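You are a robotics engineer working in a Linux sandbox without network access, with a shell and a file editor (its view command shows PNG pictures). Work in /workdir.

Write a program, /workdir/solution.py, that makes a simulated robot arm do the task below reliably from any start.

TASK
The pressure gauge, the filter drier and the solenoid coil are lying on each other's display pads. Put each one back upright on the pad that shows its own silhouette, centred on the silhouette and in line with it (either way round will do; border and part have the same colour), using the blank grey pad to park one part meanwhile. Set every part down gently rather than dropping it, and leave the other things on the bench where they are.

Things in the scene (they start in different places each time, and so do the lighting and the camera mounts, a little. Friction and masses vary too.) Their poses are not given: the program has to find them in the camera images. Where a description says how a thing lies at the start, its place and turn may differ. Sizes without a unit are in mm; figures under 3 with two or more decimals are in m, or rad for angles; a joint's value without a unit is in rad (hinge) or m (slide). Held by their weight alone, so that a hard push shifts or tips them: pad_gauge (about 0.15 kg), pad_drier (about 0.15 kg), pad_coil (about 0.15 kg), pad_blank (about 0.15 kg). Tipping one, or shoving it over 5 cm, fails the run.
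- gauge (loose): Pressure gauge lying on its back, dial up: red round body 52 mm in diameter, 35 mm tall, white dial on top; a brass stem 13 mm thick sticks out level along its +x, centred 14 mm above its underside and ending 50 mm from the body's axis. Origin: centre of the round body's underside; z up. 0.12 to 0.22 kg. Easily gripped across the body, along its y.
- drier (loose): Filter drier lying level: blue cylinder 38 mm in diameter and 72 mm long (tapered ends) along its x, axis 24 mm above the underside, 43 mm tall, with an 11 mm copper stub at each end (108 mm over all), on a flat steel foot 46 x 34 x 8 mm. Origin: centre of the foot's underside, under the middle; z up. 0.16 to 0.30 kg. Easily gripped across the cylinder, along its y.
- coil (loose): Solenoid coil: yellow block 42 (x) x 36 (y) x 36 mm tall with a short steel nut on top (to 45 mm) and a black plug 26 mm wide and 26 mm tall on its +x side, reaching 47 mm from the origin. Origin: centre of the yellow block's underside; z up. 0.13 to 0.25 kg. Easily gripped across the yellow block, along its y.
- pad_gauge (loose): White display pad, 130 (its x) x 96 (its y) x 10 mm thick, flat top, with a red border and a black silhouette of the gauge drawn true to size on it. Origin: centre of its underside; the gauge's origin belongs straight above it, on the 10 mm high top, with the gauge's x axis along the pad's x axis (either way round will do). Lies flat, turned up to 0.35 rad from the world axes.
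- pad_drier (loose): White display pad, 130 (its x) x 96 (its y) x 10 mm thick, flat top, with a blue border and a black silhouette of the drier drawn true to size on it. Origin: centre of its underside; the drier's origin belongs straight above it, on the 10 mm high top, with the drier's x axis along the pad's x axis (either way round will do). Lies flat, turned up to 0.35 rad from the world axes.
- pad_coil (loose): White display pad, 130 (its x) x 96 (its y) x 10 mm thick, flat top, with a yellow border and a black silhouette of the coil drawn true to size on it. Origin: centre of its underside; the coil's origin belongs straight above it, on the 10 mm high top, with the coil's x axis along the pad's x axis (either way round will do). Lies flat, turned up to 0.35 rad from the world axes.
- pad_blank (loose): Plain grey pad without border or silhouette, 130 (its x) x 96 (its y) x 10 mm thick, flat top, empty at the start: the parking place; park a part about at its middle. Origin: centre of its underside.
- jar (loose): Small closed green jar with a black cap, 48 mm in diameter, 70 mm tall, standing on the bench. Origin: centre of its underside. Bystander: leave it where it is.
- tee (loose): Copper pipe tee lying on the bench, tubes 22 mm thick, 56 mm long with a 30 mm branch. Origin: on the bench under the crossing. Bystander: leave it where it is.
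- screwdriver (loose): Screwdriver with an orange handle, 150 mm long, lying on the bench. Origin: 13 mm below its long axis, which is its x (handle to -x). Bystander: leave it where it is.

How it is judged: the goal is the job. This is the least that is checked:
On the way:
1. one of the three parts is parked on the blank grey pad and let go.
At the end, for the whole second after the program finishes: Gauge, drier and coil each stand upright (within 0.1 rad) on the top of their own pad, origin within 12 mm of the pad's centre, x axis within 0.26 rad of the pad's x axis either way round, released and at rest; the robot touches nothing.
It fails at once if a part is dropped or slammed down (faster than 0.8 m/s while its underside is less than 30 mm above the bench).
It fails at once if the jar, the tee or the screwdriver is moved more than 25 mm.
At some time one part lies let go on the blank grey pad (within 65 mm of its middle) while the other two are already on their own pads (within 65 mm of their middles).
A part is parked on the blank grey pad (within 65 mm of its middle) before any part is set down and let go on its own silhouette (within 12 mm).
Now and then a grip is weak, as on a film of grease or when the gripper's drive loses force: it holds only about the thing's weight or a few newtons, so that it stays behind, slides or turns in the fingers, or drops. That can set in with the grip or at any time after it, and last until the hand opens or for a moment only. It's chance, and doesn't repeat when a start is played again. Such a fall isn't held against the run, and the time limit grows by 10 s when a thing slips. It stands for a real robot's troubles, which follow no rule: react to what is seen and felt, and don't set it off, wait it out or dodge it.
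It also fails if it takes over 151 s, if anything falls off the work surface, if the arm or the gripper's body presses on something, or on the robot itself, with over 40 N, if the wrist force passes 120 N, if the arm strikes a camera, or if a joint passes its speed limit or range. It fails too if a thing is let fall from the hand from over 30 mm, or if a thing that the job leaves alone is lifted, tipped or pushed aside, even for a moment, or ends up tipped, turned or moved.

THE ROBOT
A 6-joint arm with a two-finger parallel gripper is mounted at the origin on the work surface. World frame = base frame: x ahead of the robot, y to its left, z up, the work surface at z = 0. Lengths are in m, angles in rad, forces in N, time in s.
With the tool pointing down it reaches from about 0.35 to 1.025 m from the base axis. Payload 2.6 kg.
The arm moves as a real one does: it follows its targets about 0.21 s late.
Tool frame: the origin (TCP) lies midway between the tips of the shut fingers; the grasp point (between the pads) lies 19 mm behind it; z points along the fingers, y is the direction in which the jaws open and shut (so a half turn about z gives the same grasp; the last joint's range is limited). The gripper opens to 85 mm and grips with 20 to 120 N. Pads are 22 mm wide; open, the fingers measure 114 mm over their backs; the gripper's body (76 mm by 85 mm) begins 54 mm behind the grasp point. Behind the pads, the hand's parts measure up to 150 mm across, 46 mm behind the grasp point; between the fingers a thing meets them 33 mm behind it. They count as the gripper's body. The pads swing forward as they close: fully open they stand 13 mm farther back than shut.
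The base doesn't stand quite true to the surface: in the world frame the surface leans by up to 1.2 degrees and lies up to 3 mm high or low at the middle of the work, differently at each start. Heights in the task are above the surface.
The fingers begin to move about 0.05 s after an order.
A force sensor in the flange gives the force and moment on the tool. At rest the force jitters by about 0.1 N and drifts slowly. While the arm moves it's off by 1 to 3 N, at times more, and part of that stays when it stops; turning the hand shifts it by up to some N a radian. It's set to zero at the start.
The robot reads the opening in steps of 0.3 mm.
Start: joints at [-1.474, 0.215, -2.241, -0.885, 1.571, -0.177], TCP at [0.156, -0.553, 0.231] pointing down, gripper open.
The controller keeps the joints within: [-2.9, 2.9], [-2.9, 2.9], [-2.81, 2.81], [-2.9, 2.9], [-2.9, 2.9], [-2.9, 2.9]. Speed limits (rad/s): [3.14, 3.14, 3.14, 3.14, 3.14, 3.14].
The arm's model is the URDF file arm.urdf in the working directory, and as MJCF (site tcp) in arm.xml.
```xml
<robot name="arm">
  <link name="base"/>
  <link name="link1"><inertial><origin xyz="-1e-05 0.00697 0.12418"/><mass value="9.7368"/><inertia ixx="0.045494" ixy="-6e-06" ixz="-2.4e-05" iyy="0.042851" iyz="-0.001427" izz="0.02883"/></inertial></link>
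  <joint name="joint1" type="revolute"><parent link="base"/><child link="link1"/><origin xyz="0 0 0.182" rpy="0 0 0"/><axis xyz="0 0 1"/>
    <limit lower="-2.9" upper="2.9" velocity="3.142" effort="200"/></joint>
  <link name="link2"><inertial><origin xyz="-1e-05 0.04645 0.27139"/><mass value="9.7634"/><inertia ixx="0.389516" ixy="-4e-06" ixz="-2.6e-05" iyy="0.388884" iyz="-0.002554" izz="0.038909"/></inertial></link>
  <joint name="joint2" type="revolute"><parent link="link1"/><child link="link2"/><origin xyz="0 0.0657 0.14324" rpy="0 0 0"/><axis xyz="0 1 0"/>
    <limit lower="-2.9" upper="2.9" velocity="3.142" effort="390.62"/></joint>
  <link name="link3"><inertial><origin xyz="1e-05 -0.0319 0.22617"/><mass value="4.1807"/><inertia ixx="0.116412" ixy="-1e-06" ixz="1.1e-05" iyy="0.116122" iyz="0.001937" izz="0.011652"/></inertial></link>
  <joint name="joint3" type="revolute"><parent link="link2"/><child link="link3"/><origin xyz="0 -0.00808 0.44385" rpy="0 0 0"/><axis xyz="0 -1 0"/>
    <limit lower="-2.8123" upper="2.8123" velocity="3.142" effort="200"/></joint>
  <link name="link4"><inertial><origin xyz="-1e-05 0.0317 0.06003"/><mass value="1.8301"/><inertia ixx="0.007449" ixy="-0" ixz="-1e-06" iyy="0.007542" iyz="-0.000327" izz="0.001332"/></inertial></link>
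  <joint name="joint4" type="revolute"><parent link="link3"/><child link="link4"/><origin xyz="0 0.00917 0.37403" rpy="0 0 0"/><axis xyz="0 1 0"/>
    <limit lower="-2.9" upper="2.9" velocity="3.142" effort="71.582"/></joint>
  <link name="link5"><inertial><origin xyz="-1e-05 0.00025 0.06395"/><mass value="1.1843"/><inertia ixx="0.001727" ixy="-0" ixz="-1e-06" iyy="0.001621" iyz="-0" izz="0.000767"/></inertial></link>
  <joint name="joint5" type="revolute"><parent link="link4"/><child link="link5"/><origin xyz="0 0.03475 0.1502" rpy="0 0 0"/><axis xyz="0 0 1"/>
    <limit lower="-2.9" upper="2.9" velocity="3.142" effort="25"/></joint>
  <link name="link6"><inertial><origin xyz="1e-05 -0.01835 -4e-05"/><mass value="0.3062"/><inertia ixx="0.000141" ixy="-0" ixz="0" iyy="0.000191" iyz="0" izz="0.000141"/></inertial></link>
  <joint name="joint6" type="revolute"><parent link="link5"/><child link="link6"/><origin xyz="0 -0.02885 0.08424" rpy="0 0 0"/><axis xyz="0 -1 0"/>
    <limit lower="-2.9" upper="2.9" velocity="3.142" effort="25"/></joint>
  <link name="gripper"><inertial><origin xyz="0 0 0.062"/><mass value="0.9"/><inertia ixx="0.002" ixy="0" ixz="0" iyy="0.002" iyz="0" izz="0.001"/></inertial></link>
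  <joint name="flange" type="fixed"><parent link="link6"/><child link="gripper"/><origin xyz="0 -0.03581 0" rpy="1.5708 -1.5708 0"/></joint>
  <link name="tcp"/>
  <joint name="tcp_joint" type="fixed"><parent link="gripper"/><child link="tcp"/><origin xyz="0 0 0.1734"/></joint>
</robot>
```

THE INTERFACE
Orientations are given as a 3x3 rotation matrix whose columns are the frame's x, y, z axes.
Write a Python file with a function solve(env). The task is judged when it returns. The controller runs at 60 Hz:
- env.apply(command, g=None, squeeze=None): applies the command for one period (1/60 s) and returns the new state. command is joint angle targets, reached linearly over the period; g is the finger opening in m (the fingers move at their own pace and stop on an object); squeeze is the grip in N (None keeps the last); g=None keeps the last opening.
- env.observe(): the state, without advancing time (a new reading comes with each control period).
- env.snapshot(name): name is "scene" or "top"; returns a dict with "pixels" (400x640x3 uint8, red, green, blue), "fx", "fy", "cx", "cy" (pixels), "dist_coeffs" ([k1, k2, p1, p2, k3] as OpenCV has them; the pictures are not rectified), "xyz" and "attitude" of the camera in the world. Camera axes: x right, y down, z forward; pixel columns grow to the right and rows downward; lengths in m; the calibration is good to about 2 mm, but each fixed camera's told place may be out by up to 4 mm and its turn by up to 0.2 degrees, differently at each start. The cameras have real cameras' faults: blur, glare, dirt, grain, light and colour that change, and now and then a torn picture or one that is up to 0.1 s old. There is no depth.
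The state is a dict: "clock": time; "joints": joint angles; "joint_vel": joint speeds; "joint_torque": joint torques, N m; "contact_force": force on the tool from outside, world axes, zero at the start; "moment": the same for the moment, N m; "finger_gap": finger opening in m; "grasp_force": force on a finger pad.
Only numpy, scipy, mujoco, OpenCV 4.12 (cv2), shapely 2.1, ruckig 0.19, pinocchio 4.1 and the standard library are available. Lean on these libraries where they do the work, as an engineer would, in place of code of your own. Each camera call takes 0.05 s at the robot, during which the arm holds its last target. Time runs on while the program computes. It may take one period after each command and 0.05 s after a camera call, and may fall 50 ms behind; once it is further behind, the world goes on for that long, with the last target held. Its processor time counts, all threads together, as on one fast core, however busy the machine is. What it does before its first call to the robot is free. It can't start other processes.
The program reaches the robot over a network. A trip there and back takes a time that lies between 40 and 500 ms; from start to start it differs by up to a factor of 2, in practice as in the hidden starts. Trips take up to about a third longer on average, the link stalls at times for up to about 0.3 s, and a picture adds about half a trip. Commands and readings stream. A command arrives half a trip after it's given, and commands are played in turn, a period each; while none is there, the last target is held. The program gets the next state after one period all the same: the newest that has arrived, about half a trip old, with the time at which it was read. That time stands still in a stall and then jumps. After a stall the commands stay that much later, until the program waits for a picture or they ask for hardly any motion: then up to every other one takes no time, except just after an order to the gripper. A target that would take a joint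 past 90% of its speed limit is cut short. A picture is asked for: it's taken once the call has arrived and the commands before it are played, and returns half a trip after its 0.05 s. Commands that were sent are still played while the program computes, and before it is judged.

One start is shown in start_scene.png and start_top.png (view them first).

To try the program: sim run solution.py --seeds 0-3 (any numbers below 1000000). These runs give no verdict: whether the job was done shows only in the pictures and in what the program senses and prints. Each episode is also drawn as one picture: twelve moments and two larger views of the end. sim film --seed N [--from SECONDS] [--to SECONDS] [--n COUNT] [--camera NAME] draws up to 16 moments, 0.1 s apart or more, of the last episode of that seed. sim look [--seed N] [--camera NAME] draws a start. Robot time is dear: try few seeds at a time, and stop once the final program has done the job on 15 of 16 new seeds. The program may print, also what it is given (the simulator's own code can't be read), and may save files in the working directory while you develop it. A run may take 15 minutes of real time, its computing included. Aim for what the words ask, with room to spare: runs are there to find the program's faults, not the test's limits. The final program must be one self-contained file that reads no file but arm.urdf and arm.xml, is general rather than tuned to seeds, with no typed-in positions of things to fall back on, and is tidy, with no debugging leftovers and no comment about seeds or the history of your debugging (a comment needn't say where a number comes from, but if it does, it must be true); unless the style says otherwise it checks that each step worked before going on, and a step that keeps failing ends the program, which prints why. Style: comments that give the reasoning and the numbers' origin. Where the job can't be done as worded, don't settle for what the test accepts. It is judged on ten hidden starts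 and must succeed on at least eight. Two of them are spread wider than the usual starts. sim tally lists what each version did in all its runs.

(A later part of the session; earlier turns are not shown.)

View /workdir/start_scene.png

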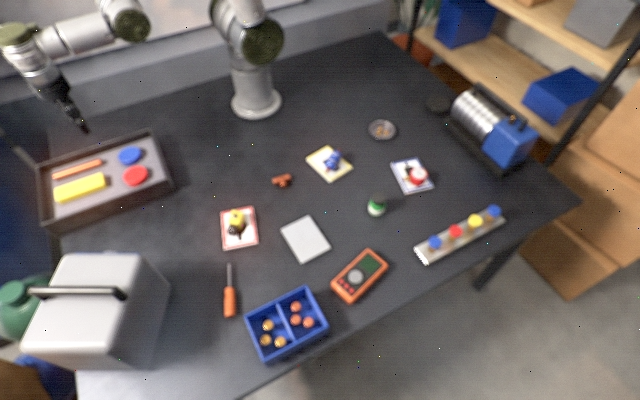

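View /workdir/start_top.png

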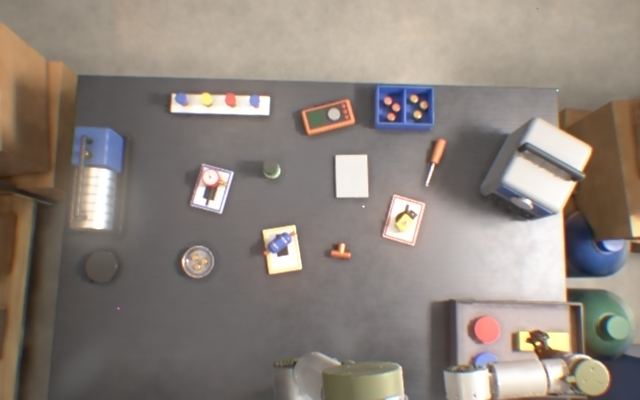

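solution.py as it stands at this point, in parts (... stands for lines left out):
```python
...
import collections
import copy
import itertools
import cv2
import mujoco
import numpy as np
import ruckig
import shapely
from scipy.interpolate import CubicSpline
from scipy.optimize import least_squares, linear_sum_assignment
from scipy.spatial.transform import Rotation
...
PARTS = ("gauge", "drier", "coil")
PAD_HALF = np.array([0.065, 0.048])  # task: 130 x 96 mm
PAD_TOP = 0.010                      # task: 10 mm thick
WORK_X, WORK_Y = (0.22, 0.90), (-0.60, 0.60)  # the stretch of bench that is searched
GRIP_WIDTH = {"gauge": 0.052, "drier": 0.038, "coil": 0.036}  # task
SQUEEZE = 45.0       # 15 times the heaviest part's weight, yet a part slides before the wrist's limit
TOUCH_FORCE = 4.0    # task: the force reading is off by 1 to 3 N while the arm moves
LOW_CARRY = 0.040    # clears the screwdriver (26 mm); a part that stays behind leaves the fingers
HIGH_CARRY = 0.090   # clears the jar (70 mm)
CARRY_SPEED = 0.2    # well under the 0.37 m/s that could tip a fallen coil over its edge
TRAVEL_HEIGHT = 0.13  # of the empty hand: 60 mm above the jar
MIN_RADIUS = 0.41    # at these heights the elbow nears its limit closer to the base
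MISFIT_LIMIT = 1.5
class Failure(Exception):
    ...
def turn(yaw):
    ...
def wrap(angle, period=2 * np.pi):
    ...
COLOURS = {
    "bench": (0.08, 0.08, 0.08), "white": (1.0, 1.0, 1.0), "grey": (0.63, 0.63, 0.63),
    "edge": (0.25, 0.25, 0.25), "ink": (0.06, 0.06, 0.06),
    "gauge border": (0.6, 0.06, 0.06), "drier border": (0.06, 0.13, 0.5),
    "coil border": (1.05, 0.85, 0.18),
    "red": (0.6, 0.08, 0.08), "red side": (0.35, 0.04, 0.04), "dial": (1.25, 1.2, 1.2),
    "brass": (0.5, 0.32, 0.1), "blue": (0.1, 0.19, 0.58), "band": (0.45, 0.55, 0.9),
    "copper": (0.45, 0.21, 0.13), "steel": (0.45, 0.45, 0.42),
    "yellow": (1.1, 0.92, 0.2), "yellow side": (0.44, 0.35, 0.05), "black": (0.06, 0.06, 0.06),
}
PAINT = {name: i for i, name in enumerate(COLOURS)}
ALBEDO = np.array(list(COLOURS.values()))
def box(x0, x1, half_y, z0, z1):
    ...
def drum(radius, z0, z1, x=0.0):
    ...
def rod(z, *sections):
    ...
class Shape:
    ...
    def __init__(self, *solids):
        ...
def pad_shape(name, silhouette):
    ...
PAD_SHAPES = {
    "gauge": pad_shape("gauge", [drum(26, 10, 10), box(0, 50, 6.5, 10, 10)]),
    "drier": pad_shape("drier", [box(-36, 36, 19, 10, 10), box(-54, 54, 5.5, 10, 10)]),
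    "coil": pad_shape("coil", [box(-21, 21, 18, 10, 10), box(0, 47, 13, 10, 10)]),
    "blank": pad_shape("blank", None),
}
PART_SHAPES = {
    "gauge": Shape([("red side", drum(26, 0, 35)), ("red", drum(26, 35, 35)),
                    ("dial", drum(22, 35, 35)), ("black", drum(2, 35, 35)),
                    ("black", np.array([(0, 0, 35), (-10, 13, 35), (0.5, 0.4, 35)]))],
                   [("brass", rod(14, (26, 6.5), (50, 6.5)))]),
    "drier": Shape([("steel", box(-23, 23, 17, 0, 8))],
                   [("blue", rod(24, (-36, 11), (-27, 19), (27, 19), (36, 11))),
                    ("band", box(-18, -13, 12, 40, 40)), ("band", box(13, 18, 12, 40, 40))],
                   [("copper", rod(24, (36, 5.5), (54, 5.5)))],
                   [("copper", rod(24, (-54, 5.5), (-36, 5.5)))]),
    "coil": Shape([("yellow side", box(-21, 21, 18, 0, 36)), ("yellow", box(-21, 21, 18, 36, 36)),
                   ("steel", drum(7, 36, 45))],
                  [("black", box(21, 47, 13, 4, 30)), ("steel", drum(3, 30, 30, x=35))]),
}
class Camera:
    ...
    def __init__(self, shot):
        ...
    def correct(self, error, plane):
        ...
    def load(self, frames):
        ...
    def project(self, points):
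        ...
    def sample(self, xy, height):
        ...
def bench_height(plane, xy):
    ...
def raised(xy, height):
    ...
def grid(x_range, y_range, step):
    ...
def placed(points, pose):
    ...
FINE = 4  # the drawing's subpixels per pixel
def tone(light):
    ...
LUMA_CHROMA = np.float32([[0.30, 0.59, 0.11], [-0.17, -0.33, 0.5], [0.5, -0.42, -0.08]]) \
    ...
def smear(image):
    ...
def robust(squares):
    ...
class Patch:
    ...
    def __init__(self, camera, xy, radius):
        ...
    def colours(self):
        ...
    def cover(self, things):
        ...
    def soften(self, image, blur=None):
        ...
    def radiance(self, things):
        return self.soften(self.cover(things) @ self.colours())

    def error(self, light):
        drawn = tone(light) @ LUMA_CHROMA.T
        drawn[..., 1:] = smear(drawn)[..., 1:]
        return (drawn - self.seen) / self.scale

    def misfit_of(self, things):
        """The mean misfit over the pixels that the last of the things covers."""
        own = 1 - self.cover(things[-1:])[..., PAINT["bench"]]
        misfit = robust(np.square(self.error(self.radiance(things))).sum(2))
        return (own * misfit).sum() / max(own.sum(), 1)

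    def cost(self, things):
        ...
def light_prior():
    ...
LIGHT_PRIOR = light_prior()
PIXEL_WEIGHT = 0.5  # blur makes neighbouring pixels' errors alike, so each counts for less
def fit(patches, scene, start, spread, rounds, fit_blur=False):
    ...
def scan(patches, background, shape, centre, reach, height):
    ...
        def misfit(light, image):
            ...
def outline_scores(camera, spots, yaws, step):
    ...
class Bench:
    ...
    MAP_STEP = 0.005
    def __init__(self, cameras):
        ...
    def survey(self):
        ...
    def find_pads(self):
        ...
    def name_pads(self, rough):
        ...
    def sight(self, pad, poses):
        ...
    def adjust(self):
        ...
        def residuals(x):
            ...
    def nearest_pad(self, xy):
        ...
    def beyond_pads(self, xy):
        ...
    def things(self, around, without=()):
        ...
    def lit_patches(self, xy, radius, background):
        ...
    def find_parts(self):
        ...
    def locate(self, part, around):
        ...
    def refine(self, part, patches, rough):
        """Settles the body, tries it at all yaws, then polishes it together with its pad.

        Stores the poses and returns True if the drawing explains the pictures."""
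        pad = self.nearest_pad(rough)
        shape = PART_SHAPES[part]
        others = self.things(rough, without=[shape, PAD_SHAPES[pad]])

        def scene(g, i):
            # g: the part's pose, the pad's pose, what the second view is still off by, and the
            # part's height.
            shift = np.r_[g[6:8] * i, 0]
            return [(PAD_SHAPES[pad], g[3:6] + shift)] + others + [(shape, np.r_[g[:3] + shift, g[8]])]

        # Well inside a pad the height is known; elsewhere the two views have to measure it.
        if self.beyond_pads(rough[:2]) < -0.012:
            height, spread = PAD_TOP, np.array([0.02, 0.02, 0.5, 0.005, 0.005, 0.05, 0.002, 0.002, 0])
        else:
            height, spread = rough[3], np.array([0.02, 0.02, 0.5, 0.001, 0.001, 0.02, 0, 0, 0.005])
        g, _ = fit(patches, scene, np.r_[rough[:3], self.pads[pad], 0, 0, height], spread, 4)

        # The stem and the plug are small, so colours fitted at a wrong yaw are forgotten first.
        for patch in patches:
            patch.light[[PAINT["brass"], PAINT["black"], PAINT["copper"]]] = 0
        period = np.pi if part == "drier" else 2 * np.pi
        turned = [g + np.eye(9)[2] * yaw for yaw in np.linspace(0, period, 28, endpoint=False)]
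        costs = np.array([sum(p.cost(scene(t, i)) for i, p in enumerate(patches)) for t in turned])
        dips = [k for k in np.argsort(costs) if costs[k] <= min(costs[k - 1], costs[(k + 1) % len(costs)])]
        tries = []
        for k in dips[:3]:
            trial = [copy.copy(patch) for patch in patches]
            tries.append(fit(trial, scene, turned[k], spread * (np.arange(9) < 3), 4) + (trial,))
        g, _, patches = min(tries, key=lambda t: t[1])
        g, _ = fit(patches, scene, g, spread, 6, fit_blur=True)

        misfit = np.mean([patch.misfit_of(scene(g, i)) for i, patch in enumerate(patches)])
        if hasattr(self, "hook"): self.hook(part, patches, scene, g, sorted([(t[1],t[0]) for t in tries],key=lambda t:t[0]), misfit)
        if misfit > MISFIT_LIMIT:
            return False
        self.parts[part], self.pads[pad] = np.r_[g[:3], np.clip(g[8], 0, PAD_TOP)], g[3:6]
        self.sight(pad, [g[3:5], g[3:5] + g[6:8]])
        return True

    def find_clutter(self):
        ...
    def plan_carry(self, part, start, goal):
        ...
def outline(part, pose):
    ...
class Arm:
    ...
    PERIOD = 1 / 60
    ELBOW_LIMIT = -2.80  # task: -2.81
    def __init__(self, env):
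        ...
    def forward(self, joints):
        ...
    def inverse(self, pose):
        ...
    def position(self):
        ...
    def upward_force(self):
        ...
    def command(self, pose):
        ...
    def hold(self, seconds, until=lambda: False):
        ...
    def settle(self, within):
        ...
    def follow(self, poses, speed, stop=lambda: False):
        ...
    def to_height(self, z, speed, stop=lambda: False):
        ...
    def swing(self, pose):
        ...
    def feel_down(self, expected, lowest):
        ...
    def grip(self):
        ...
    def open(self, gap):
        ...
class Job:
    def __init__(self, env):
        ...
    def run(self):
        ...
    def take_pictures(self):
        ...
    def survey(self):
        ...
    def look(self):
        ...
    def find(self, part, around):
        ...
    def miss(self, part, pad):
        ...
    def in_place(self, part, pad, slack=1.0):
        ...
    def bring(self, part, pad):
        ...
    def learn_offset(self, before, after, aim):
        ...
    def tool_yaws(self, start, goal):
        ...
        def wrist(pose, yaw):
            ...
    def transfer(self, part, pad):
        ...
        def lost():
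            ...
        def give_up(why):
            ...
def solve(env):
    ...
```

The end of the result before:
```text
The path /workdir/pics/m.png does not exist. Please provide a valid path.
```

```bash
cd /workdir; python - <<'E'
s=open('solution.py').read()
a=s.index('    def misfit_of'); b=s.index('    def cost(')
s=s[:a]+'''    def support(self, things):
        """The squared error under the last of the things, when it is drawn and when it is not."""
        own = 1 - self.cover(things[-1:])[..., PAINT["bench"], None]
        return [(own * np.square(self.error(self.radiance(drawn)))).sum() for drawn in (things, things[:-1])]

'''+s[b:]
s=s.replace('''        misfit = np.mean([patch.misfit_of(scene(g, i)) for i, patch in enumerate(patches)])
''','''        drawn, left_out = np.sum([patch.support(scene(g, i)) for i, patch in enumerate(patches)], axis=0)
        misfit = drawn / left_out
''')
open('solution.py','w').write(s)
E
python dev/vtest.py 0 24 | head -96
```

View /workdir/pics/m.png

```text
0 t -0.2 4.9 plane [1.39 3.37 8.67] blur [1.19 1.22]
   gauge yaw -0.28 off [-1.94 -1.63] sh [-0.83  0.41] misfit 0.04 51@1.9 115@-1.5
   drier yaw -2.91 off [2.99 3.19] sh [-0.95  1.  ] misfit 0.15 
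   coil yaw 2.98 off [-1.16 -9.77] sh [-0.51  1.14] misfit 0.02 320@-1.7 338@3.1
1 t -0.2 4.7 plane [-1.13 -3.5  -5.26] blur [1.53 1.49]
   gauge yaw -0.35 off [-4.92 -3.53] sh [ 0.26 -0.45] misfit 0.01 177@-2.9 181@2.7
   drier yaw 0.07 off [11.54 13.24] sh [-0.48  0.07] misfit 0.02 
   coil yaw -3.05 off [21.44 17.93] sh [0.94 0.69] misfit 0.02 194@3.1 313@-1.2
2 t -0.2 4.6 plane [ 0.12  2.29 13.36] blur [1.08 1.26]
   gauge yaw -0.31 off [-2.95 -3.83] sh [-0.82  0.71] misfit 0.04 59@2.1 129@-2.8
   drier yaw 2.82 off [-1.34  5.93] sh [-1.06 -0.62] misfit 0.05 
   coil yaw -0.66 off [-22.63  17.3 ] sh [0.55 0.15] misfit 0.03 37@3.1 72@1.7
3 t -0.2 4.8 plane [-0.52  1.6  14.27] blur [1.16 1.19]
   gauge yaw -0.39 off [23.78 -7.85] sh [0.15 0.92] misfit 0.05 121@1.7 138@-2.7
   drier yaw -0.01 off [-3.95  7.62] sh [-1.24  1.71] misfit 0.08 
   coil yaw 1.57 off [32.22 -8.07] sh [-0.1   1.26] misfit 0.04 351@-3.1 373@1.6
4 t -0.2 4.5 plane [  0.8  -10.52   3.1 ] blur [1.33 1.28]
   gauge yaw 1.37 off [ 8.93 -1.82] sh [-2.27  1.13] misfit 0.04 129@1.8 134@1.1
   drier yaw -0.14 off [-2.2  11.99] sh [-1.23  0.99] misfit 0.11 
   coil yaw -0.05 off [-1.61 -0.91] sh [0.85 0.91] misfit 0.06 264@-3.1 343@-1.8
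5 t -0.2 4.7 plane [-0.42 -0.34 12.52] blur [0.99 1.38]
   gauge yaw 1.29 off [23.92 -3.48] sh [-0.13  0.93] misfit 0.03 103@-0.8 145@1.2
   drier yaw 2.63 off [19.16 -0.14] sh [-0.73  0.48] misfit 0.12 
   coil yaw -1.15 off [-19.46  11.01] sh [-0.95 -0.75] misfit 0.04 99@3.0 217@-1.9
6 t -0.2 4.8 plane [ 0.12 -1.35  2.18] blur [0.95 1.25]
   gauge yaw 1.48 off [-25.94   2.13] sh [0.93 0.3 ] misfit 0.04 197@-0.9 199@-2.7
   drier yaw 2.93 off [-0.55  5.08] sh [-0.15  0.66] misfit 0.04 
   coil yaw -0.77 off [5.09 3.21] sh [ 0.77 -0.56] misfit 0.03 146@3.1 444@-1.3
7 t -0.2 4.8 plane [ 0.89  0.5  12.36] blur [1.  1.3]
   gauge yaw -0.03 off [-0.35  7.5 ] sh [-0.92 -0.24] misfit 0.04 80@2.3 119@-1.9
   drier yaw -0.15 off [-9.51 -2.71] sh [-0.25  0.41] misfit 0.16 
   coil yaw -0.48 off [3.36 0.71] sh [ 0.44 -0.6 ] misfit 0.02 251@2.0 367@-1.4
8 t -0.2 4.6 plane [-1.04 -1.31 -4.3 ] blur [1.17 1.25]
   gauge yaw -0.16 off [2.97 6.92] sh [0.27 0.75] misfit 0.04 88@2.6 104@-2.9
   drier yaw 2.84 off [-5.55 -5.19] sh [-0.65 -0.13] misfit 0.10 
   coil yaw -0.09 off [ 3.06 -0.58] sh [ 0.15 -0.65] misfit 0.03 196@1.9
9 t -0.2 4.7 plane [ 0.19 -5.63 -2.45] blur [0.88 1.26]
   gauge yaw -1.17 off [1.24 2.57] sh [-0.7   0.85] misfit 0.03 129@2.1 170@-2.3
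   drier yaw -0.07 off [9.79 6.01] sh [-0.23 -0.13] misfit 0.17 
   coil yaw 0.58 off [ -4.07 -13.04] sh [-0.33  1.81] misfit 0.09 148@2.9 202@-1.7
10 t -0.2 5.0 plane [-0.12 -5.76  5.77] blur [1.1  1.25]
   gauge yaw 0.71 off [-7.05  4.55] sh [-1.22  0.55] misfit 0.03 129@1.5 173@-2.5
   drier yaw -0.81 off [ 3.13 -5.83] sh [ 0.12 -0.48] misfit 0.11 
   coil yaw -0.68 off [-10.54   4.88] sh [ 1.49 -0.04] misfit 0.03 171@2.0 184@3.1
11 t -0.2 4.9 plane [-0.92  3.28 -3.78] blur [0.8  1.27]
   gauge yaw -0.65 off [4.44 1.62] sh [-0.55  1.04] misfit 0.03 30@1.4 38@2.0
   drier yaw 2.87 off [ 9.83 11.87] sh [ 0.58 -0.58] misfit 0.15 
   coil yaw -1.47 off [-19.99  17.24] sh [ 0.68 -0.81] misfit 0.05 11@3.0 175@-1.7
12 t -0.2 4.6 plane [ -0.63  11.02 -10.15] blur [0.98 1.27]
   gauge yaw 1.95 off [ 4.33 -1.18] sh [-0.79  0.35] misfit 0.04 68@-1.6 108@1.4
   drier yaw 0.23 off [12.57 -6.41] sh [0.24 0.27] misfit 0.04 
   coil yaw -0.01 off [-1.55 -5.  ] sh [0.75 0.21] misfit 0.02 281@3.0 401@-1.7
13 t -0.2 4.8 plane [ 0.29  1.59 -0.73] blur [1.31 1.29]
   gauge yaw -0.01 off [ 5.36 -0.58] sh [-1.02  0.1 ] misfit 0.03 152@2.5 162@-3.0
   drier yaw 2.79 off [-0.06  5.36] sh [-0.78 -0.06] misfit 0.09 
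   coil yaw -0.07 off [ 8.24 -5.96] sh [1.17 1.38] misfit 0.03 351@-3.1 449@-1.5
14 t -0.2 4.4 plane [-0.42  1.2  -4.65] blur [1.13 1.35]
   gauge yaw 0.59 off [7.76 3.28] sh [-1.58  0.21] misfit 0.03 105@-3.1 128@2.3
   drier yaw -1.79 off [ 8.51 -8.4 ] sh [-0.23  0.42] misfit 0.08 
   coil yaw 1.87 off [ 1.6  -9.64] sh [-0.73 -1.11] misfit 0.04 267@-2.9
15 t -0.2 4.9 plane [0.31 4.93 3.22] blur [1.18 1.23]
   gauge yaw -0.02 off [-21.11  25.96] sh [16.37 -0.56] misfit 0.56 1@0.9 12@-1.4
   drier yaw 0.09 off [5.89 6.79] sh [-3.08  1.44] misfit 0.05 
   coil yaw -0.11 off [-11.47 -13.92] sh [ 1.92 -1.48] misfit 0.03 215@3.1 264@-1.7
16 t -0.1 4.6 plane [-0.62 -9.88 -8.52] blur [1.06 1.32]
   gauge yaw -0.01 off [-1.15 -3.59] sh [-0.83  0.12] misfit 0.02 160@-2.4 163@2.3
   drier yaw 0.07 off [-21.66  13.34] sh [-1.35  1.04] misfit 0.09 
   coil yaw 0.26 off [ 5.79 -8.51] sh [0.06 0.  ] misfit 0.02 399@3.1 451@2.0
17 t -0.2 4.8 plane [-1.19  0.03 12.76] blur [1.12 1.29]
   gauge yaw -0.01 off [-7.39 -4.27] sh [-0.38  0.29] misfit 0.07 54@2.6 85@-2.3
   drier yaw 0.18 off [-5.12 18.33] sh [ 1.33 -0.06] misfit 0.26 
   coil yaw 1.36 off [  7.46 -13.68] sh [0.4  0.31] misfit 0.02 479@-3.1
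18 t -0.2 4.6 plane [-0.53  7.03  8.91] blur [0.77 1.34]
   gauge yaw 0.64 off [-13.58  -4.05] sh [0.36 0.83] misfit 0.03 82@-1.0 86@1.5
   drier yaw 0.03 off [-10.54   7.  ] sh [-0.66  0.02] misfit 0.07 
   coil yaw -2.77 off [11.92  6.69] sh [0.22 0.65] misfit 0.04 262@2.1 267@2.5
19 t -0.2 4.6 plane [0.6  2.31 9.33] blur [1.26 1.25]
   gauge yaw -0.47 off [1.08 6.63] sh [-1.23  1.47] misfit 0.04 122@1.4 132@2.8
   drier yaw -0.08 off [-0.85  5.32] sh [-1.91  0.7 ] misfit 0.06 
   coil yaw -0.75 off [0.16 4.32] sh [1.19 1.21] misfit 0.03 148@2.0 393@-1.8
20 t -0.2 4.9 plane [ -0.43   4.83 -13.  ] blur [1.12 1.29]
   gauge yaw 1.13 off [-11.41  -1.03] sh [0.52 0.69] misfit 0.04 122@-1.2 158@-2.1
   drier yaw 1.54 off [12.52  5.52] sh [ 1.11 -0.31] misfit 0.05 
   coil yaw -0.13 off [ 8.2  -6.76] sh [ 0.67 -0.58] misfit 0.03 295@1.8 415@-3.1
21 t -0.1 4.8 plane [ 0.67 -6.74 -3.91] blur [1.07 1.26]
   gauge yaw 2.70 off [2.89 7.69] sh [-0.43 -1.14] misfit 0.05 90@-2.2 100@2.7
   drier yaw 0.19 off [16.46 -8.16] sh [ 0.43 -0.85] misfit 0.07 
   coil yaw -1.94 off [-26.89  22.51] sh [ 0.46 -0.86] misfit 0.03 187@-3.1 356@-1.3
22 t -0.2 4.8 plane [ 0.17 -4.09 -5.99] blur [1.2  1.13]
   gauge yaw -0.17 off [-4.46  6.22] sh [-1.98  0.35] misfit 0.03 44@2.9 126@-2.0
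   drier yaw 0.10 off [1.75 4.45] sh [-1.7   0.94] misfit 0.08 
   coil yaw -0.02 off [4.73 5.29] sh [0.11 0.06] misfit 0.05 143@2.0 334@-3.1
23 t -0.2 4.5 plane [ 0.05 -0.61 -3.77] blur [1.09 1.18]
   gauge yaw -0.27 off [ 13.01 -11.93] sh [-1.28  0.08] misfit 0.03 86@1.8 111@-2.9
   drier yaw 1.58 off [-19.47   2.98] sh [-0.26  0.32] misfit 0.06 
   coil yaw 0.30 off [3.03 4.92] sh [0.38 0.18] misfit 0.02 490@3.0
```

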